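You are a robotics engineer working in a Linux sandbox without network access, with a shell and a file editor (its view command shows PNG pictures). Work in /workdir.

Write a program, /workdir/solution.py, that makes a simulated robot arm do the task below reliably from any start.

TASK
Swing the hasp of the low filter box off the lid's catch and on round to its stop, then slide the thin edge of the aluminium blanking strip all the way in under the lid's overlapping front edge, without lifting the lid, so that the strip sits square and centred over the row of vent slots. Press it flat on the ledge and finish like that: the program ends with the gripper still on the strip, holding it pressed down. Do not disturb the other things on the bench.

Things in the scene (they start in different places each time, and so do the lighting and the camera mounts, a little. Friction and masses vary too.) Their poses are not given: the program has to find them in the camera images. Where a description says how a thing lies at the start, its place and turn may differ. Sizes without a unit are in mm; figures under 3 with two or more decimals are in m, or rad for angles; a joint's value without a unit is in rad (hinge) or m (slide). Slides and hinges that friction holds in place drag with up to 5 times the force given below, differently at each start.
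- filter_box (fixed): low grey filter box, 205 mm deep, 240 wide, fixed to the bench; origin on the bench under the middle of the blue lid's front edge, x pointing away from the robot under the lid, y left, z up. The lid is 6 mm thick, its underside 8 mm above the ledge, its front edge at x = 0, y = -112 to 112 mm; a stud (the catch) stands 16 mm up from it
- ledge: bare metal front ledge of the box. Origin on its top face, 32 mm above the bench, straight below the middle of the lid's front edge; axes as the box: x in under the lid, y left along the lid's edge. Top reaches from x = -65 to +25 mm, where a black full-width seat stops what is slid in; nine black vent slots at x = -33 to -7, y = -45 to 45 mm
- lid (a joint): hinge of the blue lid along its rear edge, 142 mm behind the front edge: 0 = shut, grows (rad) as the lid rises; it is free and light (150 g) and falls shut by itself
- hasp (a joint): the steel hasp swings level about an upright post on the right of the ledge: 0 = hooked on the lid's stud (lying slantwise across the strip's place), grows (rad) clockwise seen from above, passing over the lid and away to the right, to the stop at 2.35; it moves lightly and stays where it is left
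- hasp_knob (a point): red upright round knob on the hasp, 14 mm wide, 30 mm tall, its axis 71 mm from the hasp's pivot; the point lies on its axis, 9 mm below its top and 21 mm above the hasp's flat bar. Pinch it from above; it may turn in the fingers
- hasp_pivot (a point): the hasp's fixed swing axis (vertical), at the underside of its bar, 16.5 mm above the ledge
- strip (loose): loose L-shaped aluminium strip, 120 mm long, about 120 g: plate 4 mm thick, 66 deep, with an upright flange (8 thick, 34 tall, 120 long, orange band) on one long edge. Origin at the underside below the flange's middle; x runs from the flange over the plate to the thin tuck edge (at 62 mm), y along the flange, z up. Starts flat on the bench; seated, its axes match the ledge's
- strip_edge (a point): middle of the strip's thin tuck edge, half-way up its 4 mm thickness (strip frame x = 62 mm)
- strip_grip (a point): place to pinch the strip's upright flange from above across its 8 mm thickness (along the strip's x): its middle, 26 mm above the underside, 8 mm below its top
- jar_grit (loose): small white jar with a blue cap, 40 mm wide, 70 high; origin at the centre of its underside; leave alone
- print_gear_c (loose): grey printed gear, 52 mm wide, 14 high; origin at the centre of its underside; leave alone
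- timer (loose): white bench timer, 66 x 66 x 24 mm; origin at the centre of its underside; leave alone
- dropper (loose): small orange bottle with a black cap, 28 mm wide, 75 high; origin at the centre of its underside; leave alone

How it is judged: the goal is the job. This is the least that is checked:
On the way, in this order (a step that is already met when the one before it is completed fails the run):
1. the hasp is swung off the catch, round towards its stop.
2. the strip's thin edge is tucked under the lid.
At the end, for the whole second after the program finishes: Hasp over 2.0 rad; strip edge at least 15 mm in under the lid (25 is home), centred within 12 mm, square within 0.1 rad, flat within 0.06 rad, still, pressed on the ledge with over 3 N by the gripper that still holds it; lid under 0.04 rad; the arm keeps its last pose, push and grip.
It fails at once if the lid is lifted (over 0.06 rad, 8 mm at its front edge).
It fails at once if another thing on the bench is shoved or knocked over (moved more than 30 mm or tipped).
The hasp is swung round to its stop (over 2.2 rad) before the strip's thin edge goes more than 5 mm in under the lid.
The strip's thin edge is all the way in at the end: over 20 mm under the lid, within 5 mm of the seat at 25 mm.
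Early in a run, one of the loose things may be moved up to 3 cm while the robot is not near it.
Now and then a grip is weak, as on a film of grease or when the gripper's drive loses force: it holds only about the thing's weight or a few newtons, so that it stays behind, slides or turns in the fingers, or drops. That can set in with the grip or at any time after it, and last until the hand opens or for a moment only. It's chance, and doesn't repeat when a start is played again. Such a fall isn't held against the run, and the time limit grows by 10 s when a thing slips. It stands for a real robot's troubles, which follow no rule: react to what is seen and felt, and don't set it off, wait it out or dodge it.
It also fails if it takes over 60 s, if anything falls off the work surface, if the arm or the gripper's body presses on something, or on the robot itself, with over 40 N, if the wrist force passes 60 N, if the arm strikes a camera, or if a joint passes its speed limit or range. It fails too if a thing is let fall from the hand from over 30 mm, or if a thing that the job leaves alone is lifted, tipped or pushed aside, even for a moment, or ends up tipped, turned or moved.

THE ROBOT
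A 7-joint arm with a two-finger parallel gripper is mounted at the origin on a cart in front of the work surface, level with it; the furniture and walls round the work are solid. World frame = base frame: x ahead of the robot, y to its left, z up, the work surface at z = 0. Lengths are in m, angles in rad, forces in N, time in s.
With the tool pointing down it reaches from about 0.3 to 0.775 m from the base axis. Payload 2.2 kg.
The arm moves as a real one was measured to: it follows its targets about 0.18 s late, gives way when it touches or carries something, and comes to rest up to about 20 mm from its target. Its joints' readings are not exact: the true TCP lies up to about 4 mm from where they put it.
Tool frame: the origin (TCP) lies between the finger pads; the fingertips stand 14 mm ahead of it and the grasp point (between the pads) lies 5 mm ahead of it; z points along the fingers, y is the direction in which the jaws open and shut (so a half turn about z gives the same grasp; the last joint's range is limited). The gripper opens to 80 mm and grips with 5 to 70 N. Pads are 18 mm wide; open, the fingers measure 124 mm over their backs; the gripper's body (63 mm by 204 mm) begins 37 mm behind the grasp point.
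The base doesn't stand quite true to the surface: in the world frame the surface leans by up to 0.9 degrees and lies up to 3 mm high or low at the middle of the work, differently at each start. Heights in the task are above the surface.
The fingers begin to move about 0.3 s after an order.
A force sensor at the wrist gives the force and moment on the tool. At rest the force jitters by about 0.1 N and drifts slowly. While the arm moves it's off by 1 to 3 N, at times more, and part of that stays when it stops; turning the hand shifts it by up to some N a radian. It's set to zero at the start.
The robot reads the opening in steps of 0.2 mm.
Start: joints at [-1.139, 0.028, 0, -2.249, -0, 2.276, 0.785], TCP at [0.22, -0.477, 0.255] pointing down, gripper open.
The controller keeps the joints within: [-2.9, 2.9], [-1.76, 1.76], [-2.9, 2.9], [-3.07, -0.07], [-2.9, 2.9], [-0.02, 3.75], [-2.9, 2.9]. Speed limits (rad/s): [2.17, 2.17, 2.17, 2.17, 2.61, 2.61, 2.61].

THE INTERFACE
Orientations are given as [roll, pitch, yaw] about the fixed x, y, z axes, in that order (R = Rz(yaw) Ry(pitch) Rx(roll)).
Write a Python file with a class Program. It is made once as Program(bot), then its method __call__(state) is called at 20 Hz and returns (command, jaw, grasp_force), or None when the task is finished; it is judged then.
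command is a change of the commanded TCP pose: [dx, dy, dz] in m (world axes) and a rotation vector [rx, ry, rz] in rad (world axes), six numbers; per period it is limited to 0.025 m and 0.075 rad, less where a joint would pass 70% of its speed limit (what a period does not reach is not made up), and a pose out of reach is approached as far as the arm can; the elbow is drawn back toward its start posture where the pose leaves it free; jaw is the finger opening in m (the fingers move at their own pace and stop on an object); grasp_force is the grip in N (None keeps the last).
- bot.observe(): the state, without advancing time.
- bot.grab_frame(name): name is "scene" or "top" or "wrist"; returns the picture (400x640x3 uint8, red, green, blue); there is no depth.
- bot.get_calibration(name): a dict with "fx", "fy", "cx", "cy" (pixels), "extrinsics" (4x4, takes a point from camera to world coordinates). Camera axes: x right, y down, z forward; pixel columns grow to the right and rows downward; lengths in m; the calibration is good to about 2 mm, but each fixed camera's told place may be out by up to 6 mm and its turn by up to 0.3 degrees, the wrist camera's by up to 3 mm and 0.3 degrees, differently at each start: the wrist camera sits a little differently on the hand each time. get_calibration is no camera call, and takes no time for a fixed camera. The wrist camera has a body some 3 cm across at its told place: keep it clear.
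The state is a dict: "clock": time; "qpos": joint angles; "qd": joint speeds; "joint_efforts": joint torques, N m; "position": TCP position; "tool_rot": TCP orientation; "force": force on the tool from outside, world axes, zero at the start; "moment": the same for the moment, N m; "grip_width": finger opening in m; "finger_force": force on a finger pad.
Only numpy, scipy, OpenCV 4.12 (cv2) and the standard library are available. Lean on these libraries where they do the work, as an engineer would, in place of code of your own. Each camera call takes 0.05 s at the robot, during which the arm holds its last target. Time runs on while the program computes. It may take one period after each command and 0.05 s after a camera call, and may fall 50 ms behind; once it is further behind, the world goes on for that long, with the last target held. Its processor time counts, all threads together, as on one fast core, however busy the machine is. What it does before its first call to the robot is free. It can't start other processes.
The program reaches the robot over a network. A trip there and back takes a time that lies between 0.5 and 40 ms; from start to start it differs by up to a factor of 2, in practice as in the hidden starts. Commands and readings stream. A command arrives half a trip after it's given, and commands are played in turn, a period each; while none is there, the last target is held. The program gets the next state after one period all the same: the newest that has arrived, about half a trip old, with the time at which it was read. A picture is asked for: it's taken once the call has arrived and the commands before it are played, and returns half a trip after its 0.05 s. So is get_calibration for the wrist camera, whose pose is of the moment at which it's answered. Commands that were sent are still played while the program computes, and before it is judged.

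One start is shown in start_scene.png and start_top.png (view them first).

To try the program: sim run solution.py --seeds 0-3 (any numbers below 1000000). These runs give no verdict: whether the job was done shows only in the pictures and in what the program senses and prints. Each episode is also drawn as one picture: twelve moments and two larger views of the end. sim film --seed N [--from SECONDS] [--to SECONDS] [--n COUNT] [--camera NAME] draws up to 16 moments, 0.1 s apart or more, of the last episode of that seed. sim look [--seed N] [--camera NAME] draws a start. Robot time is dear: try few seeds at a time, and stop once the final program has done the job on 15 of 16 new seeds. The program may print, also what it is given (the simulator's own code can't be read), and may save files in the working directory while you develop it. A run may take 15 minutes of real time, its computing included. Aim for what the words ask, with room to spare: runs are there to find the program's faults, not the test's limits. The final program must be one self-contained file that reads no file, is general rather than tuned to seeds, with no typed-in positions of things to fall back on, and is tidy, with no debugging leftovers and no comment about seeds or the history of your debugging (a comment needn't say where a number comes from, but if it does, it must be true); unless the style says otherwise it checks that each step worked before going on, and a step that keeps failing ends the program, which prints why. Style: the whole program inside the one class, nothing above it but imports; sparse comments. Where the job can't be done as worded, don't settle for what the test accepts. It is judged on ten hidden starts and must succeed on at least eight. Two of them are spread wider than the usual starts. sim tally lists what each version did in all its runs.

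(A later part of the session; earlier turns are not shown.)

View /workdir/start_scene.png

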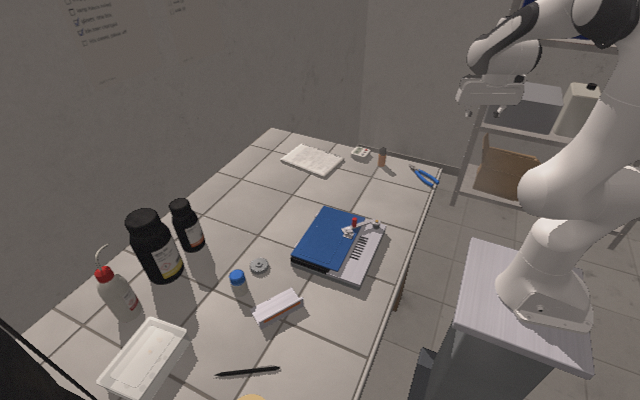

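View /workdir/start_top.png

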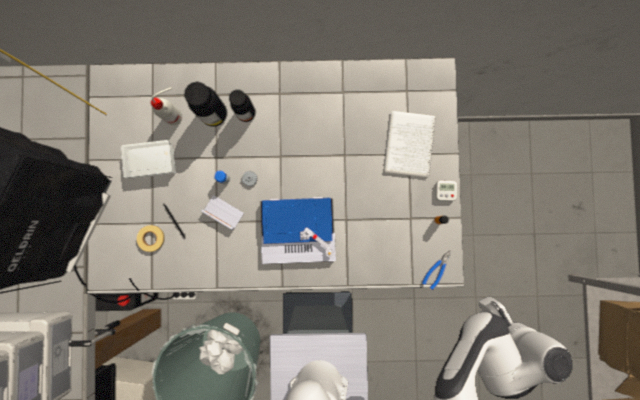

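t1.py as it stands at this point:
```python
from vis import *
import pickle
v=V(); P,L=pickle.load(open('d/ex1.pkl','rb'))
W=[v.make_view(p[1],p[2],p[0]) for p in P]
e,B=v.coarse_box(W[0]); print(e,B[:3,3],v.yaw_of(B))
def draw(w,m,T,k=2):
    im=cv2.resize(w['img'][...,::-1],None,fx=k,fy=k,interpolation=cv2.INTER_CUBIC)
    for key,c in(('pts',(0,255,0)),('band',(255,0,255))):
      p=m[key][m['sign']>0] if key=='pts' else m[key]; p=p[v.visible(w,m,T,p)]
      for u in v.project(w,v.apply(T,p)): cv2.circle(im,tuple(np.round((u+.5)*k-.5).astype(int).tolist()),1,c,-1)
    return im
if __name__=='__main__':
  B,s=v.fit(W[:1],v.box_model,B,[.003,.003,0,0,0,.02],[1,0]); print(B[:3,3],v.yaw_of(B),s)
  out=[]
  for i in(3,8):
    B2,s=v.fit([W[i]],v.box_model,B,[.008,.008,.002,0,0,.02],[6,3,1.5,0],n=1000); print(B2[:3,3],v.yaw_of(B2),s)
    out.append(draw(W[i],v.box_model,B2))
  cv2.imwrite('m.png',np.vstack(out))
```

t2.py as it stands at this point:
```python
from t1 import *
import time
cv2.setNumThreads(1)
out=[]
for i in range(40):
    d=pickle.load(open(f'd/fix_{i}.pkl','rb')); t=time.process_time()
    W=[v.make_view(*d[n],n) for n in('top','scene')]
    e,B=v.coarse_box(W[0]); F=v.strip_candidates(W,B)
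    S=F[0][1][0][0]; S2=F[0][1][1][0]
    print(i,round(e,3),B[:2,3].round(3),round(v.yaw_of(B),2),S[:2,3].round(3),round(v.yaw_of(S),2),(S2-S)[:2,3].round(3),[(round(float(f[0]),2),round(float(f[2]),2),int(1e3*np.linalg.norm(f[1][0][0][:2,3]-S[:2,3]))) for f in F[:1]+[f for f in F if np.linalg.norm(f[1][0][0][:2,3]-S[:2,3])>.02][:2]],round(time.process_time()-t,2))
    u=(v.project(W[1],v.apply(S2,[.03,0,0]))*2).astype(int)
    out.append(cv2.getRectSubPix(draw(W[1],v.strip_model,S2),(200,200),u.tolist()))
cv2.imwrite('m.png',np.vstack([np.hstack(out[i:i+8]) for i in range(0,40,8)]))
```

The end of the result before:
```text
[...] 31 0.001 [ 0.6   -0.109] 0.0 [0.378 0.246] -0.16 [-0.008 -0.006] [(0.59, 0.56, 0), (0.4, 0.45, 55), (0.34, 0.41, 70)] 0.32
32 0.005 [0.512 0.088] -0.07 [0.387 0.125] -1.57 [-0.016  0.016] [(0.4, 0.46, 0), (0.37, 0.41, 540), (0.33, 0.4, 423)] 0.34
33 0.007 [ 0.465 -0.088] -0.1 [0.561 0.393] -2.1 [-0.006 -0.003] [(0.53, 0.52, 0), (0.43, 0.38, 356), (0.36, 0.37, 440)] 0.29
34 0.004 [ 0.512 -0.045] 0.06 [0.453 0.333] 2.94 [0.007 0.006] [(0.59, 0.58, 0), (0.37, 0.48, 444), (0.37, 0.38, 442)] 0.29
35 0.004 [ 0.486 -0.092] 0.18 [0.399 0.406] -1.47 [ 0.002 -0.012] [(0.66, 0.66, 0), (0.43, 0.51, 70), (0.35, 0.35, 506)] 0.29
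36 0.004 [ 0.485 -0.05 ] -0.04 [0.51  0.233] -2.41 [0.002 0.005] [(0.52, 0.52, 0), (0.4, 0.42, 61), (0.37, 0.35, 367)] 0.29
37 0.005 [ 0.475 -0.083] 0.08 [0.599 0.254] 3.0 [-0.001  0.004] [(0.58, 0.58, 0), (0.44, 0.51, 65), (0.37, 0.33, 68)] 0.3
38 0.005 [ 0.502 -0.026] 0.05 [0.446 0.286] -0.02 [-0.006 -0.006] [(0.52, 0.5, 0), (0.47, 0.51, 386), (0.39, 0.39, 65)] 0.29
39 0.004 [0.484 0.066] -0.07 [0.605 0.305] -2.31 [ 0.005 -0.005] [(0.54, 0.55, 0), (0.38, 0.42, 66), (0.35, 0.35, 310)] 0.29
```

```bash
cd /workdir; cat > t3.py <<'E'
from t1 import *
out=[]
for i in (32,25,38):
  d=pickle.load(open(f'd/fix_{i}.pkl','rb'))
  W=[v.make_view(*d[n],n) for n in('top','scene')]
  row=[]
  for w in W:
    u=v.project(w,np.array([.49,.28,0])).tolist()
    m=w['maps'][0]
    for im in (w['img'][...,::-1].copy(), (np.dstack([np.hypot(m[...,0],m[...,1])*.7]*2+[m[...,2]])*255).clip(0,255).astype(np.uint8)):
      row.append(cv2.resize(cv2.getRectSubPix(im,(110,110),u),None,fx=4,fy=4))
  out.append(np.hstack(row))
cv2.imwrite('m.png',np.vstack(out))
E
python3 t3.py
```

View /workdir/m.png

```text
0.004878627538681013 [ 0.54345248 -0.10789259  0.032     ] -0.19514845519773605
```

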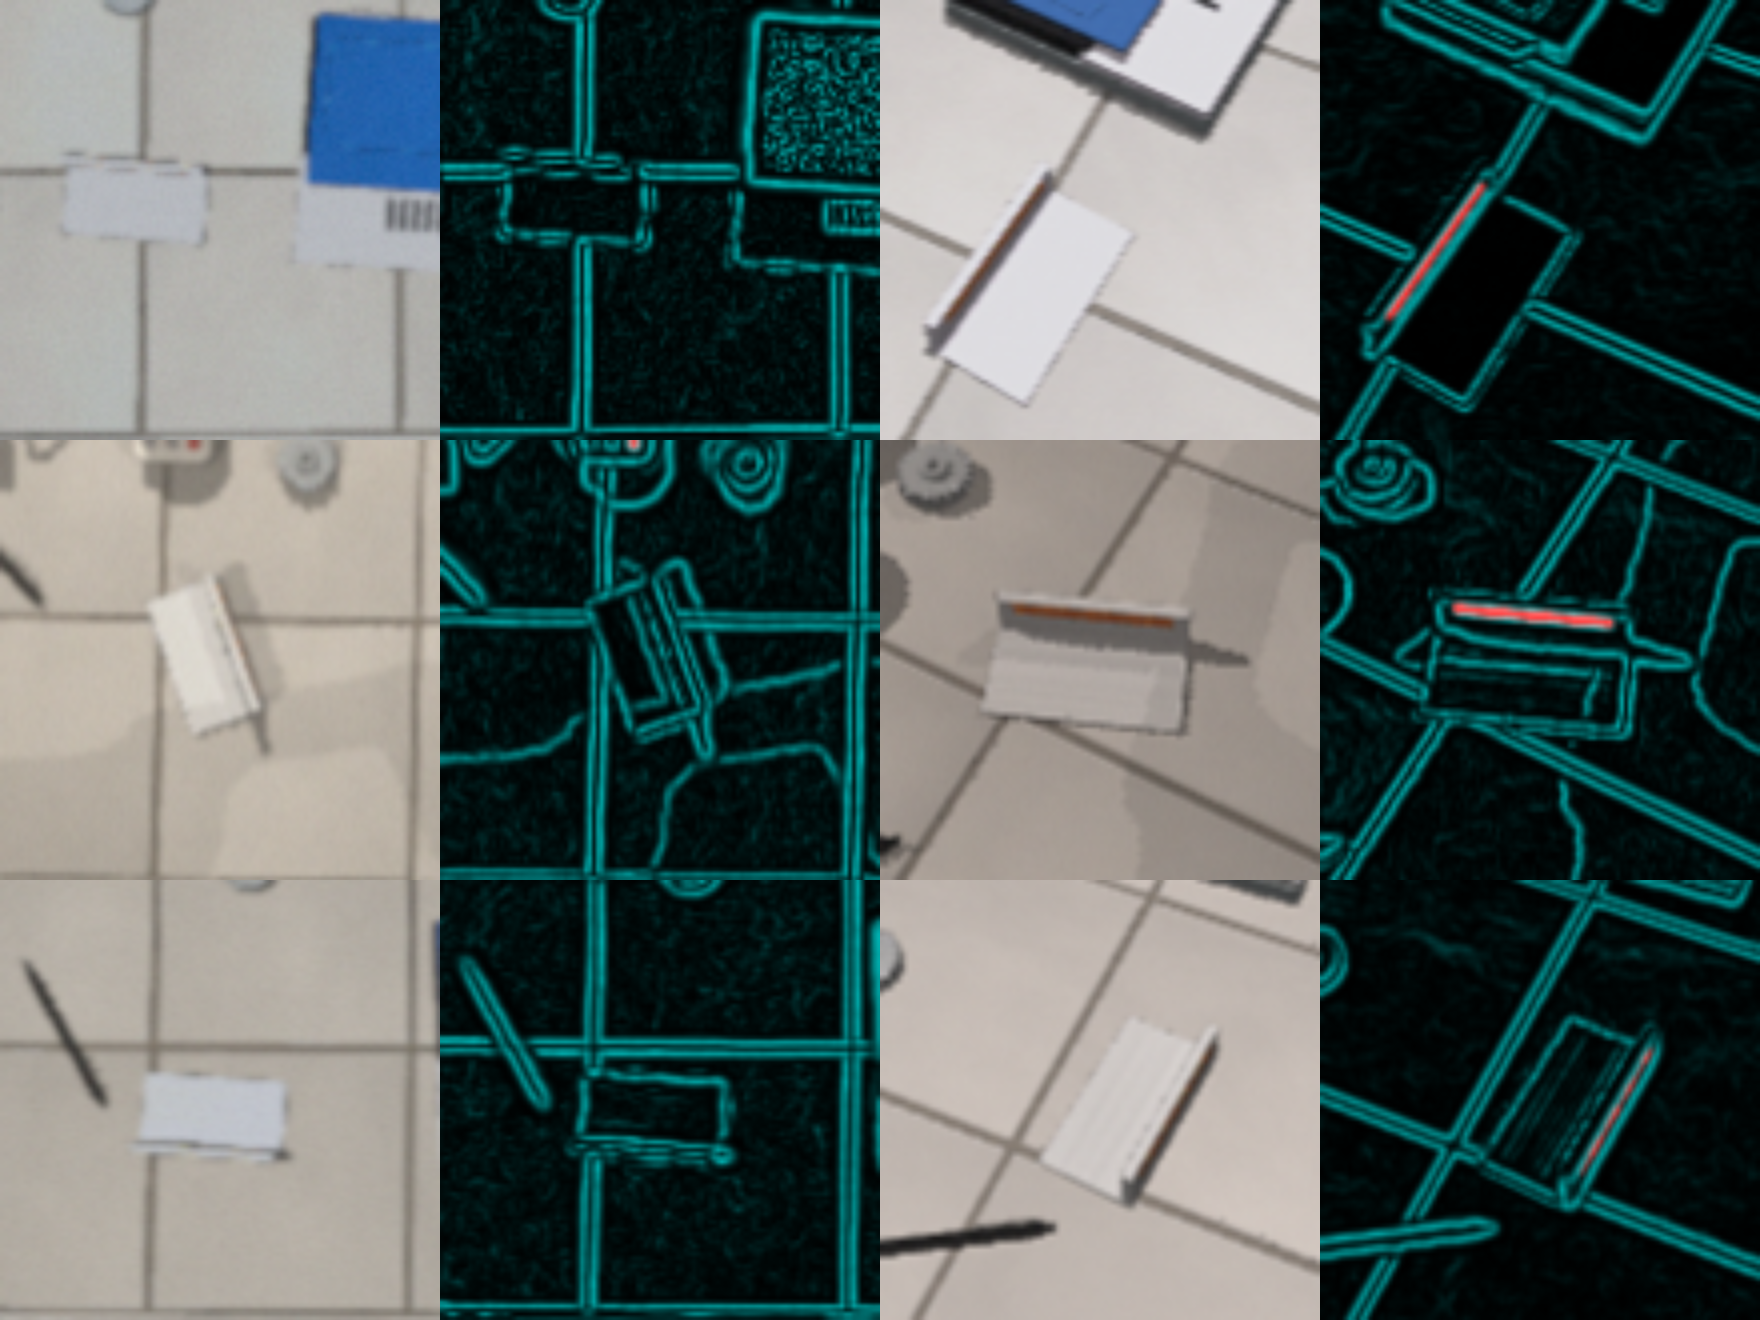

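```bash
cd /workdir; cat > solution.py <<'E'
from collections import deque

import cv2
import numpy as np
from scipy import fft
from scipy.ndimage import gaussian_filter
from scipy.spatial.transform import Rotation


class Program:
    """Opens the hasp, tucks the strip under the lid and holds it pressed on the ledge.

    Things are found by fitting edge models to the pictures. self.box is the ledge's frame.
    A hand pose is [x, y, z, tilt x, tilt y, yaw], with yaw unwrapped to the last joint's range.
    """

    class Failed(Exception):
        pass

    class Retry(Exception):
        pass

    DT = 0.05
    LEDGE = 0.032
    PIVOT = (-0.040, -0.105)
    HASP_SHUT, HASP_TRAVEL, HASP_ARM = 0.78, 2.35, 0.071
    KNOB_MID, KNOB_GRIP = 0.0355, 0.042
    EDGE, SEAT = 0.062, 0.025
    GRIP, PRESS = 60.0, 10.0
    CELL, CORNER, GRID = 0.003, (0.2, -0.6), (200, 400)

    def __init__(self, bot):
        cv2.setNumThreads(1)
        self.bot = bot
        self.rng = np.random.default_rng(0)
        self.strip_model, self.box_model = self.make_strip(), self.make_box()
        self.templates = self.make_templates()
        self.jaw, self.squeeze = 0.04, 20.0
        self.holding = False
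        self.job = self.run()

    def __call__(self, state):
        self.state = state
        try:
            return next(self.job, None)
        except self.Failed as why:
            print(f"Stopped at {state['clock']:.1f} s: {why}")
            return None

    def say(self, text):
        print(f"{self.state['clock']:5.1f} s  {text}")

    # ---- geometry

    @staticmethod
    def frame(x, y, z, yaw=0.0):
        c, s = np.cos(yaw), np.sin(yaw)
        return np.array([[c, -s, 0, x], [s, c, 0, y], [0, 0, 1, z], [0, 0, 0, 1.0]])

    @staticmethod
    def apply(T, points):
        return np.asarray(points) @ T[:3, :3].T + T[:3, 3]

    @staticmethod
    def yaw_of(T):
        return np.arctan2(T[1, 0] - T[0, 1], T[0, 0] + T[1, 1])

    @staticmethod
    def tilt_of(T):
        return np.arccos(np.clip(T[2, 2], -1, 1))

    @staticmethod
    def wrap(angle):
        return (angle + np.pi) % (2 * np.pi) - np.pi

    def down(self, x, y, z, yaw):
        return self.frame(x, y, z, yaw) @ np.diag([1, -1, -1, 1])

    @staticmethod
    def wrist_centre(p):
        return np.pi / 4 + np.arctan2(p[1], p[0])

    def to_pose(self, T):
        upright = T @ np.diag([1, -1, -1, 1])
        centre = self.wrist_centre(T[:3, 3])
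        yaw = centre + self.wrap(self.yaw_of(upright) - centre)
        tilt = Rotation.from_matrix((upright @ self.frame(0, 0, 0, -yaw))[:3, :3]).as_rotvec()
        return np.r_[T[:3, 3], tilt[:2], yaw]

    def to_frame(self, pose):
        T = self.down(*pose[:3], pose[5])
        T[:3, :3] = Rotation.from_rotvec([pose[3], pose[4], 0]).as_matrix() @ T[:3, :3]
        return T

    def hand(self):
        T = self.frame(*self.state["position"])
        T[:3, :3] = Rotation.from_euler("xyz", self.state["tool_rot"]).as_matrix()
        return T

    def in_box(self, T):
        return np.linalg.inv(self.box) @ T

    # ---- models (mm): edges, stretches where no edge should be, solids that hide them

    @staticmethod
    def make_model(edges, solids, step, gaps=(), band=()):
        pts, dirs, line = [], [], []
        for k, (a, b) in enumerate(np.array([*edges, *gaps], float)):
            length = np.linalg.norm(b - a)
            n = max(2, round(length / step))
            pts += [a + (b - a) * (i + 0.5) / n for i in range(n)]
            dirs += [(b - a) / length] * n
            line += [k] * n
        line = np.array(line)
        return dict(pts=np.array(pts) / 1e3, dirs=np.array(dirs), line=line,
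                    sign=np.where(line < len(edges), 1, -0.7),
                    solids=np.array(solids) / 1e3, band=np.reshape(band, (-1, 3)) / 1e3)

    def make_strip(self):
        profile = [(62, 4), (4, 4), (4, 34), (-4, 34), (-4, 0)]
        edges = [((x, -60, z), (x, 60, z)) for x, z in profile]
        edges += [((a[0], y, a[1]), (b[0], y, b[1])) for a, b in zip(profile, profile[1:]) for y in (-60, 60)]
        gaps = [((x, 68 * s, z), (x, 104 * s, z)) for x, z in profile for s in (-1, 1)]
        gaps += [((70, y, 4), (100, y, 4)) for y in (-60, 60)]
        band = [(x, y, 26) for x in (-4.2, 4.2) for y in range(-45, 46, 6)]
        return self.make_model(edges, [((-4, -60, 0), (4, 60, 34)), ((-4, -60, 0), (62, 60, 4))], 6, gaps, band)

    def make_box(self):
        edges = [((0, -112, 14), (0, 112, 14)), ((0, -112, 8), (0, 112, 8)), ((-65, -120, 0), (-65, 120, 0))]
        for s in (-1, 1):
            edges += [((0, 112 * s, 14), (140, 112 * s, 14)), ((-65, 120 * s, 0), (0, 120 * s, 0))]
        for y in np.linspace(-42, 42, 9):
            edges += [((-33, y + d, 0), (-7, y + d, 0)) for d in (-2.5, 2.5)]
            edges += [((x, y - 2.5, 0), (x, y + 2.5, 0)) for x in (-33, -7)]
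        return self.make_model(edges, [((0, -112, 8), (142, 112, 14))], 8)

    def make_templates(self):
        """Spectra of the strip seen from above: plate edges, flange-top edges and orange band."""
        m = self.strip_model
        level = np.abs(m["dirs"][:, 2]) < 0.5
        templates = []
        for yaw in np.arange(60) * np.pi / 30:
            R = self.frame(0, 0, 0, yaw)[:3, :3]
            k = np.zeros((5, *self.GRID), np.float32)
            for p, d, w in zip(m["pts"][level] @ R.T, m["dirs"][level] @ R.T, m["sign"][level]):
                i, j = np.round(-p[:2] / self.CELL).astype(int)
                a, layer = 2 * np.arctan2(d[0], d[1]), 2 * int(p[2] > 0.02)
                k[layer:layer + 2, i, j] += w * np.cos(a), w * np.sin(a)
            for p in m["band"] @ R.T:
                k[(4, *np.round(-p[:2] / self.CELL).astype(int))] += 1.5
            templates.append((yaw, fft.rfft2(gaussian_filter(k, (0, 0.7, 0.7), mode="wrap"))))
        return templates

    # ---- vision

    @staticmethod
    def features(img):
        """Per pixel: edge direction as (cos 2a, sin 2a) times a saturating strength, and orangeness."""
        log = cv2.GaussianBlur(np.log(img.astype(np.float32) + 12), (0, 0), 0.7)
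        f = cv2.transform(log, np.float32([[1 / 3, 1 / 3, 1 / 3], [0.9, 0, -0.9], [-0.5, 1, -0.5]]))
        gx, gy = (cv2.Scharr(f, -1, *d, scale=1 / 32) for d in ((1, 0), (0, 1)))
        xx, yy, xy = (cv2.transform(m, np.ones((1, 3))) for m in (gx * gx, gy * gy, gx * gy))
        peak = cv2.dilate(xx + yy, np.ones((3, 3))) + 0.012 ** 2
        r, g, b = cv2.split(log)
        red = r - (g + b) / 2
        orange = np.clip((red - np.median(red[::8, ::8]) - 0.08) / 0.25, 0, 1) * (g > b) * (r - g > 0.6 * (g - b))
        return cv2.merge([(yy - xx) / peak, -2 * xy / peak, orange])

    def make_view(self, img, cal, T):
        K = np.array([[cal["fx"], 0, cal["cx"]], [0, cal["fy"], cal["cy"]], [0, 0, 1]])
        return dict(img=img, T=T, P=K @ np.linalg.inv(T)[:3], maps={0: self.features(img)})

    def look(self, name):
        img, cal = self.bot.grab_frame(name), self.bot.get_calibration(name)
        T = np.array(cal["extrinsics"])
        if name != "wrist":
            return self.make_view(img, cal, T)
        hand = T @ np.linalg.inv(self.told_mount)
        return dict(self.make_view(img, cal, hand @ self.mount), hand=hand)

    @staticmethod
    def project(view, points):
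        h = np.asarray(points) @ view["P"][:, :3].T + view["P"][:, 3]
        return h[..., :2] / h[..., 2:]

    @staticmethod
    def on_plane(view, uv, z):
        ray = np.c_[uv, np.ones(len(uv))] @ np.linalg.inv(view["P"][:, :3]).T
        eye = view["T"][:3, 3]
        return eye + ray * (z - eye[2]) / ray[:, 2:]

    def visible(self, view, model, T, pts):
        ray = self.apply(np.linalg.inv(T), view["T"][:3, 3]) - pts + 1e-9
        uv = self.project(view, self.apply(T, pts))
        seen = np.all((uv > 2) & (uv < (637, 397)), axis=1)
        for low, high in model["solids"]:
            a, b = (low + 2e-4 - pts) / ray, (high - 2e-4 - pts) / ray
            seen &= np.minimum(a, b).max(1).clip(0) > np.maximum(a, b).min(1)
        return seen

    def outline(self, view, model, T):
        seen = self.visible(view, model, T, model["pts"])
        uv = self.project(view, self.apply(T, model["pts"][seen]))
        along = self.project(view, self.apply(T, (model["pts"] + 1e-3 * model["dirs"])[seen])) - uv
        angle = 2 * np.arctan2(along[:, 1], along[:, 0])
        return seen, uv, along, np.c_[np.cos(angle), np.sin(angle)]

    def scorer(self, view, model, T, blur):
        """A function that scores a stack of poses near T."""
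        if blur not in view["maps"]:
            view["maps"][blur] = cv2.GaussianBlur(view["maps"][0], (0, 0), blur) * np.float32([blur, blur, 1])
        seen, _, along, direction = self.outline(view, model, T)
        w = np.linalg.norm(along, axis=1) * model["sign"][seen]
        if (w > 0).sum() < 10:
            return lambda Ts: np.zeros(len(Ts))
        band = model["band"][self.visible(view, model, T, model["band"])]
        W = np.zeros((len(w) + len(band), 3), np.float32)
        W[:len(w), :2] = direction * (w / w[w > 0].sum())[:, None]
        W[len(w):, 2] = 0.2 / 16
        X = np.c_[np.r_[model["pts"][seen], band], np.ones(len(W))].T.astype(np.float32)

        def score(Ts):
            h = ((view["P"] @ Ts).astype(np.float32).reshape(-1, 4) @ X).reshape(len(Ts), 3, -1)
            found = cv2.remap(view["maps"][blur], h[:, 0] / h[:, 2], h[:, 1] / h[:, 2], cv2.INTER_LINEAR)
            return found.reshape(len(Ts), -1) @ W.ravel()
        return score

    def quality(self, view, model, T):
        """The score, blended with a geometric mean that asks for support on every edge."""
        seen, uv, along, direction = self.outline(view, model, T)
        w = np.linalg.norm(along, axis=1)
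        if (model["sign"][seen] > 0).sum() < 10:
            return 0.0
        across = along[:, ::-1] * (1, -1) / w[:, None]
        at = np.float32([uv + d * across for d in (-0.8, 0, 0.8)])
        response = (cv2.remap(view["maps"][0], at, None, cv2.INTER_LINEAR)[..., :2] * direction).sum(2).max(0)
        w = w * (model["sign"][seen] > 0)
        size = np.bincount(model["line"][seen], w)
        mean = np.bincount(model["line"][seen], w * response) / (size + 1e-9)
        support = np.exp(np.average(np.log(mean.clip(0) + 0.08), weights=np.sqrt(size)))
        return (support + self.scorer(view, model, T, 0)(T[None])[0]) / 2

    def fit(self, view, model, T, spread, blurs, n=400, rounds=3, centre=(0.0, 0.0, 0.0)):
        """Cross-entropy search round T; spread is the shift and turn in T's own axes."""
        mean, best, pose = np.zeros(6), np.zeros(6), T
        cov = np.diag(np.square(spread))
        for blur in blurs:
            score = self.scorer(view, model, pose, blur)
            for _ in range(rounds):
                x = self.rng.multivariate_normal(mean, cov, n, method="eigh", check_valid="ignore")
                x[:2] = mean, best
                D = np.tile(np.eye(4), (n, 1, 1))
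                D[:, :3, :3] = Rotation.from_rotvec(x[:, 3:]).as_matrix()
                D[:, :3, 3] = x[:, :3] + centre - D[:, :3, :3] @ centre
                order = np.argsort(-score(T @ D))
                elite = x[order[:n // 12]]
                mean, cov = elite.mean(0), 0.85 * np.cov(elite.T) + 0.15 * cov
                best, pose = x[order[0]], T @ D[order[0]]
        return pose, self.quality(view, model, pose)

    def refine(self, view, model, guesses, spread, blurs, centre=(0.0, 0.0, 0.0)):
        T, _ = max((self.fit(view, model, G, spread, blurs, centre=centre) for G in guesses), key=lambda f: f[1])
        return self.fit(view, model, T, np.minimum(spread, [0.0015] * 3 + [0.012] * 3), (1.5, 0), centre=centre)

    @staticmethod
    def blobs(mask):
        return cv2.findContours(mask.astype(np.uint8), cv2.RETR_EXTERNAL, cv2.CHAIN_APPROX_NONE)[0]

    def blue_rectangles(self, view, z):
        r, g, b = cv2.split(view["img"].astype(np.float32))
        for c in self.blobs((b > 1.45 * r + 8) & (b > 1.15 * g)):
            if len(c) > 12:
                xy, size, angle = cv2.minAreaRect(self.on_plane(view, c[:, 0], z)[:, :2].astype(np.float32))
                yield np.array(xy), np.sort(size), np.radians(angle) + np.pi / 2 * (size[0] > size[1])

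    def find_lid(self, top):
        for xy, size, angle in self.blue_rectangles(top, self.LEDGE + 0.014):
            if np.abs(size - (0.142, 0.224)).max() < 0.025:
                return self.frame(*xy, self.LEDGE, self.wrap(2 * angle) / 2) @ self.frame(-0.071, 0, 0)
        return None

    def find_jars(self, top):
        return [np.r_[xy, 0.07] for xy, size, _ in self.blue_rectangles(top, 0.066)
                if 0.025 < size[0] and size[1] < 0.06]

    def find_box(self, view, guess):
        starts = [guess @ self.frame(0, y, 0) for y in (-0.0105, 0, 0.0105)] * 2
        T, quality = self.refine(view, self.box_model, starts, [0.007, 0.004, 0.002, 0, 0, 0.02], (5, 2.5, 1.2))
        self.say(f"box {T[:3, 3].round(4)} yaw {self.yaw_of(T):.3f} fit {quality:.2f}")
        return T if quality > 0.45 else None

    def find_knob(self, view):
        """The knob's place in the box's frame, or None."""
        r, g, b = cv2.split(view["img"].astype(np.float32))
        for c in sorted(self.blobs((r > 1.9 * g + 10) & (r > 1.7 * b + 10)), key=cv2.contourArea, reverse=True):
            m = cv2.moments(cv2.convexHull(c))
            if m["m00"] > 150:
                p = self.on_plane(view, [(m["m10"] / m["m00"], m["m01"] / m["m00"])], self.box[2, 3] + self.KNOB_MID)
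                p = self.apply(np.linalg.inv(self.box), p[0])[:2]
                if abs(np.linalg.norm(p - self.PIVOT) - self.HASP_ARM) < 0.008:
                    return p
        return None

    def strip_candidates(self, views):
        """Likely poses of the strip lying on the bench, best first, as the first view has them."""
        c, (x0, y0) = self.CELL, self.CORNER
        total = np.zeros((len(self.templates), *self.GRID), np.float32)
        for view in views:
            layers = []
            for z, channels in ((0.004, slice(2)), (0.034, slice(2)), (0.026, slice(2, 3))):
                H = view["P"] @ [[0, c, x0], [c, 0, y0], [0, 0, z], [0, 0, 1]]
                flat = cv2.warpPerspective(view["img"], H, self.GRID[::-1], borderMode=cv2.BORDER_REPLICATE,
                                           flags=cv2.INTER_LINEAR | cv2.WARP_INVERSE_MAP)
                layers += cv2.split(self.features(flat))[channels]
            spectrum = fft.rfft2(np.array(layers))
            for i, (_, template) in enumerate(self.templates):
                total[i] += cv2.dilate(fft.irfft2((spectrum * template).sum(0)), np.ones((5, 5)))
        xy = np.moveaxis(np.indices(self.GRID), 0, -1) * c + self.CORNER
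        local, reach = (xy - self.box[:2, 3]) @ self.box[:2, :2], np.linalg.norm(xy, axis=2)
        best, turn = cv2.GaussianBlur(total.max(0), (0, 0), 1), total.argmax(0)
        best[np.all(np.abs(local - (0.038, 0)) < (0.095, 0.11), axis=2) | (reach < 0.28) | (reach > 0.8)] = -np.inf
        found = []
        for _ in range(24):
            at = np.unravel_index(best.argmax(), best.shape)
            best[np.linalg.norm(xy - xy[at], axis=2) < 0.025] = -np.inf
            T = self.frame(*xy[at], 0, self.templates[turn[at]][0])
            fits = [self.fit(v, self.strip_model, T, [0.005, 0.005, 0, 0, 0, 0.05], (1.2, 0), 120, 2, (0.03, 0, 0))
                    for v in views]
            found.append((np.mean([q for _, q in fits]), fits[0][0]))
        distinct = []
        for quality, T in sorted(found, key=lambda f: -f[0]):
            if all(np.linalg.norm(T[:2, 3] - U[:2, 3]) > 0.02 for _, U in distinct):
                distinct.append((quality, T))
        return distinct

    # ---- motion

    def step(self, trim=0.0):
        """One period. The lag-compensated pose error is integrated into the bias with gain trim."""
        self.history.append(self.ref.copy())
        self.bias = np.clip(self.bias + trim * (self.history[0] - self.to_pose(self.hand())),
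                            [-0.04] * 3 + [-0.1] * 3, [0.04] * 3 + [0.1] * 3)
        target = self.to_frame(self.ref + self.bias)
        shift = target[:3, 3] - self.sent[:3, 3]
        turn = Rotation.from_matrix(target[:3, :3] @ self.sent[:3, :3].T).as_rotvec()
        shift *= min(1, 0.024 / (np.linalg.norm(shift) + 1e-12))
        turn *= min(1, 0.074 / (np.linalg.norm(turn) + 1e-12))
        self.sent[:3, 3] += shift
        self.sent[:3, :3] = Rotation.from_rotvec(turn).as_matrix() @ self.sent[:3, :3]
        yield np.r_[shift, turn], self.jaw, self.squeeze
        self.forces.append(np.array(self.state["force"]))
        if self.holding and self.state["grip_width"] < 0.004:
            raise self.Retry("the strip has left the fingers")

    def wait(self, seconds, trim=0.0):
        for _ in range(round(seconds / self.DT)):
            yield from self.step(trim)

    def force(self):
        return np.mean(self.forces, axis=0) - self.zero

    def tare(self):
        self.zero = np.mean(self.forces, axis=0)

    def follow(self, path, seconds, trim=0.0, limit=None):
        """Runs along path(0..1) with smooth ramps; False if the force passed limit."""
        n = max(4, int(np.ceil(seconds / self.DT)))
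        t = (np.arange(n) + 0.5) / n
        rate = np.sin(np.pi / 2 * np.minimum(1, np.minimum(t, 1 - t) / min(0.5, 0.6 / seconds))) ** 2
        for s in np.cumsum(rate) / rate.sum():
            self.ref = path(s)
            yield from self.step(trim)
            if limit and np.linalg.norm(self.force()) > limit:
                self.ref = self.history[0].copy()
                return False
        return True

    @staticmethod
    def duration(change, speed):
        cruise = max(np.linalg.norm(change[:3]) / speed, np.linalg.norm(change[3:]) / 1.3, 0.05)
        return cruise + 0.6 if cruise > 0.6 else 2 * np.sqrt(0.6 * cruise)

    def move(self, goal, speed=0.35, trim=0.0, limit=None):
        start = self.ref.copy()
        seconds = self.duration(goal - start, speed)
        return (yield from self.follow(lambda s: start + s * (goal - start), seconds, trim, limit))

    def rise(self, z, speed=0.3):
        if self.ref[2] < z:
            yield from self.move(np.r_[self.ref[:2], z, self.ref[3:]], speed)

    def settle(self, tolerance=0.001, seconds=1.2):
        yield from self.wait(0.2)
        for _ in range(round(seconds / self.DT)):
            error = self.ref - self.to_pose(self.hand())
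            if np.linalg.norm(error[:3]) < tolerance and np.linalg.norm(error[3:]) < 10 * tolerance:
                break
            yield from self.step(0.15)

    def come_to_rest(self):
        yield from self.wait(0.25)
        for _ in range(12):
            if np.abs(self.state["qd"]).max() < 0.025:
                break
            yield from self.step()

    def close(self, squeeze):
        self.jaw, self.squeeze = 0.0, squeeze
        widths = deque(maxlen=3)
        yield from self.wait(0.4)
        for _ in range(30):
            yield from self.step()
            widths.append(self.state["grip_width"])
            if len(widths) == 3 and np.ptp(widths) < 0.0005 and widths[-1] < 0.025:
                break
        return self.state["grip_width"]

    def release(self, width):
        self.holding, self.jaw = False, width
        for _ in range(24):
            yield from self.step()
            if self.state["grip_width"] > width - 0.006:
                break

    # ---- the hasp

    def hasp_angle(self, knob):
        x, y = knob - self.PIVOT
        return self.wrap(self.HASP_SHUT - np.arctan2(y, x) - 1) + 1

    def over_knob(self, angle, z, offset=(0, 0)):
        """The hand on the hasp with the jaws along its path, so that a pad pushes the knob."""
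        heading = self.HASP_SHUT - angle
        xy = np.add(self.PIVOT, offset) + self.HASP_ARM * np.array([np.cos(heading), np.sin(heading)])
        return self.to_pose(self.box @ self.down(*xy, z, heading))

    def survey_hasp(self, pose):
        for dz in (0, 0.03, -0.02):
            yield from self.move(pose + [0, 0, dz, 0, 0, 0])
            yield from self.come_to_rest()
            view = self.look("wrist")
            box = self.find_box(view, self.box)
            if box is not None:
                self.box = box
                self.sightings.append((view["hand"], box))
                knob = self.find_knob(view)
                if knob is not None:
                    self.say(f"hasp at {self.hasp_angle(knob):.2f} rad {knob.round(4)}")
                    return self.hasp_angle(knob)
        raise self.Failed("the box and the hasp's knob can't be made out in the wrist camera")

    def swing(self, angle):
        """Returns the angle that the hand took the knob to."""
        height = self.KNOB_GRIP + 0.005
        yield from self.move(self.over_knob(angle, height + 0.03))
        yield from self.settle(0.002)
        self.tare()
        if not (yield from self.move(self.over_knob(angle, height), 0.1, 0.05, limit=10)):
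            self.say("the fingers met something on the way to the knob")
            return angle
        yield from self.settle(0.0015, 0.5)
        if not 0.010 < (yield from self.close(20)) < 0.018:
            self.say("the knob is not between the fingers")
            return angle
        self.tare()
        near = max(angle, self.HASP_TRAVEL - 0.12)
        if (yield from self.follow(lambda s: self.over_knob(angle + s * (near - angle), height),
                                   (near - angle) / 1.15 + 0.6, limit=25)):
            yield from self.wait(0.2)
            self.tare()
            yield from self.follow(lambda s: self.over_knob(near + 0.3 * s, height), 1.2, limit=6)
            yield from self.wait(0.2)
        return self.hasp_angle(self.in_box(self.hand())[:2, 3])

    def open_hasp(self):
        angle = yield from self.survey_hasp(self.over_knob(0, 0.14))
        for _ in range(3):
            angle = yield from self.swing(angle)
            self.say(f"hand at {angle:.2f}")
            yield from self.release(0.04)
            yield from self.rise(self.box[2, 3] + 0.085)
            pose = self.over_knob(angle, 0.18)
            pose[:2] += 0.65 * (self.apply(self.box, (*self.PIVOT, 0))[:2] - pose[:2])
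            angle = yield from self.survey_hasp(pose)
            if angle > self.HASP_TRAVEL - 0.07:
                return
        raise self.Failed("the hasp won't go round to its stop")

    def calibrate_mount(self):
        """The box seen at two headings of the hand gives the wrist camera's sideways offset."""
        (hand0, box0), (hand1, box1) = self.sightings[0], self.sightings[-1]
        offset = np.linalg.lstsq((hand0 - hand1)[:2, :2], (box1 - box0)[:2, 3], rcond=None)[0].clip(-0.006, 0.006)
        self.mount = self.frame(*offset, 0) @ self.mount
        self.box = self.frame(*(box1[:2, 3] + hand1[:2, :2] @ offset), (box0[2, 3] + box1[2, 3]) / 2,
                              (self.yaw_of(box0) + self.yaw_of(box1)) / 2)
        self.say(f"mount {offset.round(4)}")

    # ---- the strip

    def grasp_frame(self, side, y=0.0, z=0.026):
        return self.down(0, y, z + 0.005, side * np.pi / 2)

    def choose_side(self, strip):
        def cost(side):
            poses = [self.to_pose(T @ self.grasp_frame(side)) for T in (strip, self.box)]
            strain = sum(max(0, abs(p[5] - self.wrist_centre(p)) - 2.6) for p in poses)
            return abs(poses[0][5] - self.ref[5]) + abs(poses[1][5] - poses[0][5]) + 100 * strain
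        return min((1, -1), key=cost)

    def inspect(self, guess, loose=False):
        """Looks at the strip from above its plate; its pose, or None."""
        level = self.frame(*guess[:3, 3], self.yaw_of(guess))
        self.side = self.choose_side(level)
        height = 0.19 if loose else 0.14
        yield from self.move(self.to_pose(level @ self.down(0.04, 0, height, self.side * np.pi / 2)))
        yield from self.come_to_rest()
        view = self.look("wrist")
        T, quality = self.refine(view, self.strip_model, [guess] * 5, [0.008, 0.008, 0.003, 0, 0, 0.06],
                                 (6, 3, 1.5), (0.03, 0, 0))
        self.say(f"strip {T[:3, 3].round(4)} yaw {self.yaw_of(T):.3f} fit {quality:.2f}")
        return T if quality > 0.4 else None

    def find_strip(self):
        for _, guess in self.candidates[:3]:
            strip = yield from self.inspect(self.top_to_world @ guess)
            if strip is not None:
                return strip
        raise self.Failed("the strip can't be found")

    def grasp(self, strip):
        grasp = self.grasp_frame(self.side)
        yield from self.move(self.to_pose(strip @ self.frame(0, 0, 0.03) @ grasp))
        yield from self.settle(0.002)
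        self.tare()
        if not (yield from self.move(self.to_pose(strip @ grasp), 0.1, 0.05, limit=10)):
            raise self.Retry("the fingers met something on the way to the flange")
        yield from self.settle(0.0012, 0.6)
        self.grip = np.linalg.inv(grasp)
        width = yield from self.close(self.GRIP)
        self.say(f"width {width:.4f} {self.state['finger_force']:.1f}")
        if not 0.006 < width < 0.011:
            raise self.Retry("the flange is not square between the fingers")
        self.holding = True

    def check_grip(self):
        view = self.look("wrist")
        T, quality = self.refine(view, self.strip_model, [view["hand"] @ self.grip] * 3,
                                 [0.002, 0.003, 0.003, 0.02, 0.01, 0.01], (6, 3, 1.5), (0, 0, 0.026))
        grip = np.linalg.inv(view["hand"]) @ T
        moved = np.linalg.inv(self.grip) @ grip
        self.say(f"grip {moved[:3, 3].round(4)} {Rotation.from_matrix(moved[:3, :3]).as_rotvec().round(3)} fit {quality:.2f}")
        self.grip[0, 3] = grip[0, 3]

    def holding_at(self, x, y, z):
        return self.to_pose(self.box @ self.frame(x, y, z) @ np.linalg.inv(self.grip))

    def carry(self):
        yield from self.rise(self.ref[2] + 0.06, 0.2)
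        self.check_grip()
        yield from self.move(self.holding_at(-0.072, 0.18, 0.026), 0.25)
        yield from self.move(self.holding_at(-0.072, 0, 0.014), 0.25)
        yield from self.settle(0.0015)
        self.check_grip()

    def seat(self):
        self.tare()
        yield from self.move(self.holding_at(-0.072, 0, 0.006), 0.1, 0.1)
        for _ in range(60):
            self.ref[2] -= 0.0005
            yield from self.step(0.1 * np.array([1, 1, 0, 1, 1, 1]))
            if self.force()[2] > 4:
                break
        self.say("down")
        for _ in range(80):
            self.ref[:3] += 0.0012 * self.box[:3, 0]
            self.ref[2] += 0.00003 * (self.force()[2] - 4)
            yield from self.step()
            if self.force() @ self.box[:3, 0] < -12:
                break
        self.say("in")
        for _ in range(40):
            self.ref[:3] += 0.00003 * (self.force() @ self.box[:3, 0] + 4) * self.box[:3, 0]
            self.ref[2] += 0.00005 * (self.force()[2] - self.PRESS)
            yield from self.step()
        self.check_grip()
        self.say(f"{self.in_box(self.hand() @ self.grip)[:3, 3]} {self.force()}")

    def run(self):
        self.sent = self.hand()
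        self.ref, self.bias, self.zero = self.to_pose(self.sent), np.zeros(6), np.zeros(3)
        self.history, self.forces = deque([self.ref.copy()], maxlen=5), deque([self.zero], maxlen=3)
        self.mount = self.told_mount = np.linalg.inv(self.sent) @ self.bot.get_calibration("wrist")["extrinsics"]
        self.sightings = []
        views = [self.look("top"), self.look("scene")]
        self.box = lid = self.find_lid(views[0])
        if lid is None:
            raise self.Failed("the box's lid is not in the top camera's picture")
        self.candidates = self.strip_candidates(views)
        yield from self.open_hasp()
        self.calibrate_mount()
        self.top_to_world = self.frame(*(self.box - lid)[:3, 3])
        strip = yield from self.find_strip()
        yield from self.grasp(strip)
        yield from self.carry()
        yield from self.seat()
E
cat > hook.py <<'E'


import pickle as _pk, hashlib as _h
_Base = Program
class Program(_Base):
    def __init__(s, bot):
        super().__init__(bot); s._log=[]; s._fits=[]; s._views=[]
    def look(s, name):
        v=super().look(name); v['t']=s.state['clock']; v['name']=name; s._views.append(v); return v
    def refine(s, view, model, *a, **k):
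        r=super().refine(view, model, *a, **k); s._fits.append((view['t'],view['name'],model is s.box_model,r[0].copy(),r[1],a)); return r
    def __call__(s, st):
        try: r=super().__call__(st)
        except Exception:
            import traceback; print(traceback.format_exc()); r=None
        s._log.append(dict(st,ref=s.ref.copy(),bias=s.bias.copy(),zero=s.zero.copy(),jaw=s.jaw))
        if r is None or st['clock']>58 and not hasattr(s,'_d'):
            s._d=1; h=_h.md5(s._views[0]['img'].tobytes()).hexdigest()[:8]
            _pk.dump(dict(log=s._log,fits=s._fits,box=s.box,views=[{k:x for k,x in v.items() if k!='maps'} for v in s._views]),open(f'/workdir/d/r_{h}.pkl','wb')); print('ID',h)
        return r
E
cat > go.sh <<'E'
#!/bin/bash
cat solution.py hook.py $2 > dev.py; sim run dev.py --seeds $1 > o.txt; cat o.txt | grep -v '^ *ID'
python3 - <<'P'
import re,os
for b in re.split(r'(?m)^(?=seed \d+: )',open('o.txt').read()):
    m=re.match(r'seed (\d+):',b); h=re.search(r'ID (\w+)',b)
    if m and h and os.path.exists(f'd/r_{h[1]}.pkl'): os.rename(f'd/r_{h[1]}.pkl',f'd/run_{m[1]}.pkl')
P
E
chmod +x go.sh
cat > lib.py <<'E'
import pickle,cv2,numpy as np,sys,time
from solution import Program
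from scipy.spatial.transform import Rotation
np.set_printoptions(precision=4,suppress=True,linewidth=200)
v=Program(None); v.state={'clock':0}
def load(s):
    d=pickle.load(open(f'd/run_{s}.pkl','rb'))
    for w in d['views']: w['maps']={0:v.features(w['img'])}
    return d
def draw(w,m,T,k=1,im=None):
    if im is None: im=cv2.resize(w['img'][...,::-1],None,fx=k,fy=k,interpolation=cv2.INTER_CUBIC)
    for p,c in((m['pts'][m['sign']>0],(0,255,0)),(m['band'],(255,0,255))):
      p=p[v.visible(w,m,T,p)]
      for u in v.project(w,v.apply(T,p)): cv2.circle(im,tuple(np.round((u+.5)*k-.5).astype(int).tolist()),1,c,-1)
    return im
def sheet(I,n,f='m.png'):
    I=I+[0*I[0]]*(-len(I)%n); cv2.imwrite(f,np.vstack([np.hstack(I[i:i+n]) for i in range(0,len(I),n)]))
def fits(s):
    d=load(s); out=[]
    for t,n,isbox,T,q,a in d['fits']:
        w=[w for w in d['views'] if w['t']==t and w['name']==n][0]
        im=draw(w,v.box_model if isbox else v.strip_model,T); cv2.putText(im,f'{s} t={t:.1f} q={q:.2f}',(5,20),0,.6,(0,255,255),2); out.append(im)
    return out
E
cat > t2.py <<'E'
from lib import *
for i in range(40):
    d=pickle.load(open(f'd/fix_{i}.pkl','rb')); t=time.process_time()
    W=[v.make_view(*d[n],d[n][1]['extrinsics']) for n in('top','scene')]
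    v.box=v.find_lid(W[0]); F=v.strip_candidates(W); S=F[0][1]
    print(i,S[:2,3].round(3),round(v.yaw_of(S),2),np.round([f[0] for f in F[:3]],2),[v.apply(np.linalg.inv(S),j)[:2].round(3) for j in v.find_jars(W[0])],round(time.process_time()-t,2))
E
OMP_NUM_THREADS=1 python3 t2.py
python3 - <<'E'
from lib import *
P,L=pickle.load(open('d/ex1.pkl','rb'))
W=[v.make_view(p[1],p[2],p[2]['extrinsics']) for p in P]
B=v.find_box(W[3],v.find_lid(W[0]))
for z in(.02,.025,.03): print(z,v.apply(np.linalg.inv(B),v.on_plane(W[3],[(521.5,109.5)],B[2,3]+z)))
B=v.find_box(W[4],B)
for z in(.02,.025,.03): print(z,v.apply(np.linalg.inv(B),v.on_plane(W[4],[(613,169)],B[2,3]+z)))
E
```

```text
0 [0.558 0.245] 0.55 [0.5  0.39 0.36] [array([-0.288, -0.571])] 0.26
1 [0.586 0.376] -1.51 [0.49 0.36 0.34] [array([0.115, 0.105])] 0.23
2 [0.648 0.265] 1.88 [0.54 0.4  0.34] [array([-0.618,  0.251])] 0.24
3 [0.578 0.297] 1.31 [0.55 0.39 0.37] [array([ 0.055, -0.111])] 0.24
4 [0.545 0.417] -1.64 [0.6  0.43 0.35] [array([0.796, 0.128])] 0.23
5 [0.496 0.374] -1.86 [0.52 0.36 0.34] [array([-0.033,  0.182])] 0.24
6 [0.5   0.412] -2.45 [0.52 0.37 0.37] [array([-0.016,  0.256])] 0.23
7 [0.547 0.313] 1.2 [0.52 0.36 0.34] [array([-0.04 , -0.142])] 0.23
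8 [0.579 0.409] -2.57 [0.6  0.39 0.36] [array([0.434, 0.73 ])] 0.23
9 [0.534 0.311] 1.51 [0.57 0.37 0.37] [array([-0.085, -0.167])] 0.23
10 [0.562 0.289] -2.38 [0.55 0.38 0.37] [array([-0.145,  0.036])] 0.23
11 [0.417 0.21 ] -0.68 [0.49 0.37 0.35] [array([ 0.583, -0.348])] 0.25
12 [0.453 0.209] 1.94 [0.66 0.4  0.35] [array([-0.654,  0.086])] 0.23
13 [0.609 0.27 ] 1.71 [0.6  0.41 0.35] [array([-0.049, -0.109])] 0.23
14 [0.456 0.265] -2.14 [0.53 0.39 0.36] [array([-0.234,  0.109])] 0.24
15 [0.489 0.272] 2.47 [0.54 0.38 0.34] [array([-0.151, -0.116])] 0.26
16 [0.51  0.168] 2.27 [0.52 0.43 0.38] [array([ 0.044, -0.26 ])] 0.23
17 [0.55  0.326] -2.23 [0.52 0.41 0.37] [array([-0.027,  0.154])] 0.26
18 [0.447 0.216] -2.08 [0.58 0.38 0.37] [array([0.451, 0.475])] 0.25
19 [0.428 0.393] 0.05 [0.54 0.36 0.35] [array([ 0.159, -0.84 ])] 0.25
20 [0.483 0.162] 1.97 [0.48 0.39 0.38] [array([-0.035, -0.23 ])] 0.25
21 [0.486 0.22 ] 2.94 [0.57 0.4  0.38] [array([-0.197, -0.211])] 0.23
22 [0.622 0.173] 2.28 [0.59 0.44 0.38] [array([-0.  , -0.12])] 0.23
23 [0.627 0.173] 2.96 [0.61 0.41 0.39] [array([-0.042, -0.154])] 0.24
24 [0.549 0.28 ] -0.12 [0.53 0.4  0.4 ] [array([0.072, 0.161])] 0.27
25 [0.505 0.263] 1.94 [0.48 0.42 0.39] [array([-0.652,  0.135])] 0.25
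26 [0.488 0.221] -2.84 [0.56 0.43 0.4 ] [array([-0.176,  0.065])] 0.27
27 [0.403 0.377] -0.47 [0.51 0.42 0.37] [array([0.284, 0.108])] 0.24
28 [0.395 0.411] 1.23 [0.63 0.35 0.35] [array([-0.709, -0.512])] 0.22
29 [0.513 0.188] 2.33 [0.59 0.4  0.38] [array([-0.103, -0.196])] 0.22
30 [0.496 0.332] 2.64 [0.49 0.35 0.34] [array([-0.247,  0.006])] 0.23
31 [0.378 0.245] -0.16 [0.58 0.4  0.37] [array([0.29 , 0.154])] 0.23
32 [0.535 0.342] 2.92 [0.46 0.37 0.36] [array([-0.288,  0.721])] 0.25
33 [0.561 0.393] -2.11 [0.53 0.43 0.34] [array([0.038, 0.219])] 0.23
34 [0.454 0.333] 2.95 [0.59 0.38 0.35] [array([-0.274,  0.716])] 0.23
35 [0.399 0.406] -1.47 [0.66 0.43 0.35] [array([0.822, 0.103])] 0.23
36 [0.509 0.233] -2.41 [0.52 0.4  0.38] [array([0.345, 0.571])] 0.23
37 [0.6   0.255] 3.01 [0.59 0.44 0.35] [array([-0.117,  0.022])] 0.23
38 [0.446 0.286] -0.02 [0.52 0.46 0.39] [array([0.252, 0.048])] 0.24
39 [0.605 0.305] -2.31 [0.54 0.38 0.35] [array([-0.06 ,  0.021])] 0.23
  0.0 s  box [ 0.5366 -0.1193  0.0324] yaw -0.225 fit 0.77
0.02 [[-0.0386 -0.1034  0.02  ]]
0.025 [[-0.0382 -0.101   0.025 ]]
0.03 [[-0.0378 -0.0986  0.03  ]]
  0.0 s  box [ 0.5376 -0.1153  0.0333] yaw -0.220 fit 0.74
0.02 [[-0.0385 -0.1035  0.02  ]]
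0.025 [[-0.0377 -0.0998  0.025 ]]
0.03 [[-0.0369 -0.0961  0.03  ]]
```

```bash
cd /workdir; sed -i 's/PIVOT = (-0.040, -0.105)/PIVOT = (-0.038, -0.100)/' solution.py; ./go.sh 0; python3 -c "
from lib import *
sheet(fits(0),3)"
```

View /workdir/m.png

```text
seed 0: ran (32.87 s, 0.66 s of it while the program computed)
  peaks (forces smoothed over 0.04 s; joint_speed as a share of its limit): {'wrist_N': 44.38, 'joint_speed': 0.37}
  printed:
      3.1 s  box [ 0.5405 -0.1156  0.0336] yaw -0.227 fit 0.70
      3.1 s  hasp at 0.14 rad [ 0.0177 -0.0583]
     10.4 s  hand at 2.33
     12.8 s  box [ 0.5413 -0.1123  0.0313] yaw -0.224 fit 0.78
     12.8 s  hasp at 2.39 rad [-0.0408 -0.1706]
     12.8 s  mount [ 0.0017 -0.0007]
     15.8 s  strip [0.5561 0.222  0.0037] yaw 0.522 fit 0.78
     20.2 s  width 0.0077 60.0
     21.0 s  grip [-0.001   0.0027  0.0029] [-0.004  0.012  0.001] fit 0.69
     24.9 s  grip [-0.0012  0.009  -0.0054] [ 0.047 -0.007 -0.002] fit 0.51
     27.2 s  down
     29.4 s  in
     31.4 s  grip [-0.0031 -0.0007 -0.0063] [0.032 0.021 0.028] fit 0.41
     31.4 s  [-0.03883402 -0.00246394  0.00570294] [-12.02291848   2.66544936   9.30696511]
seed 0 drawn, picture: /workdir/pics/film_42_0.png
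1 run
```

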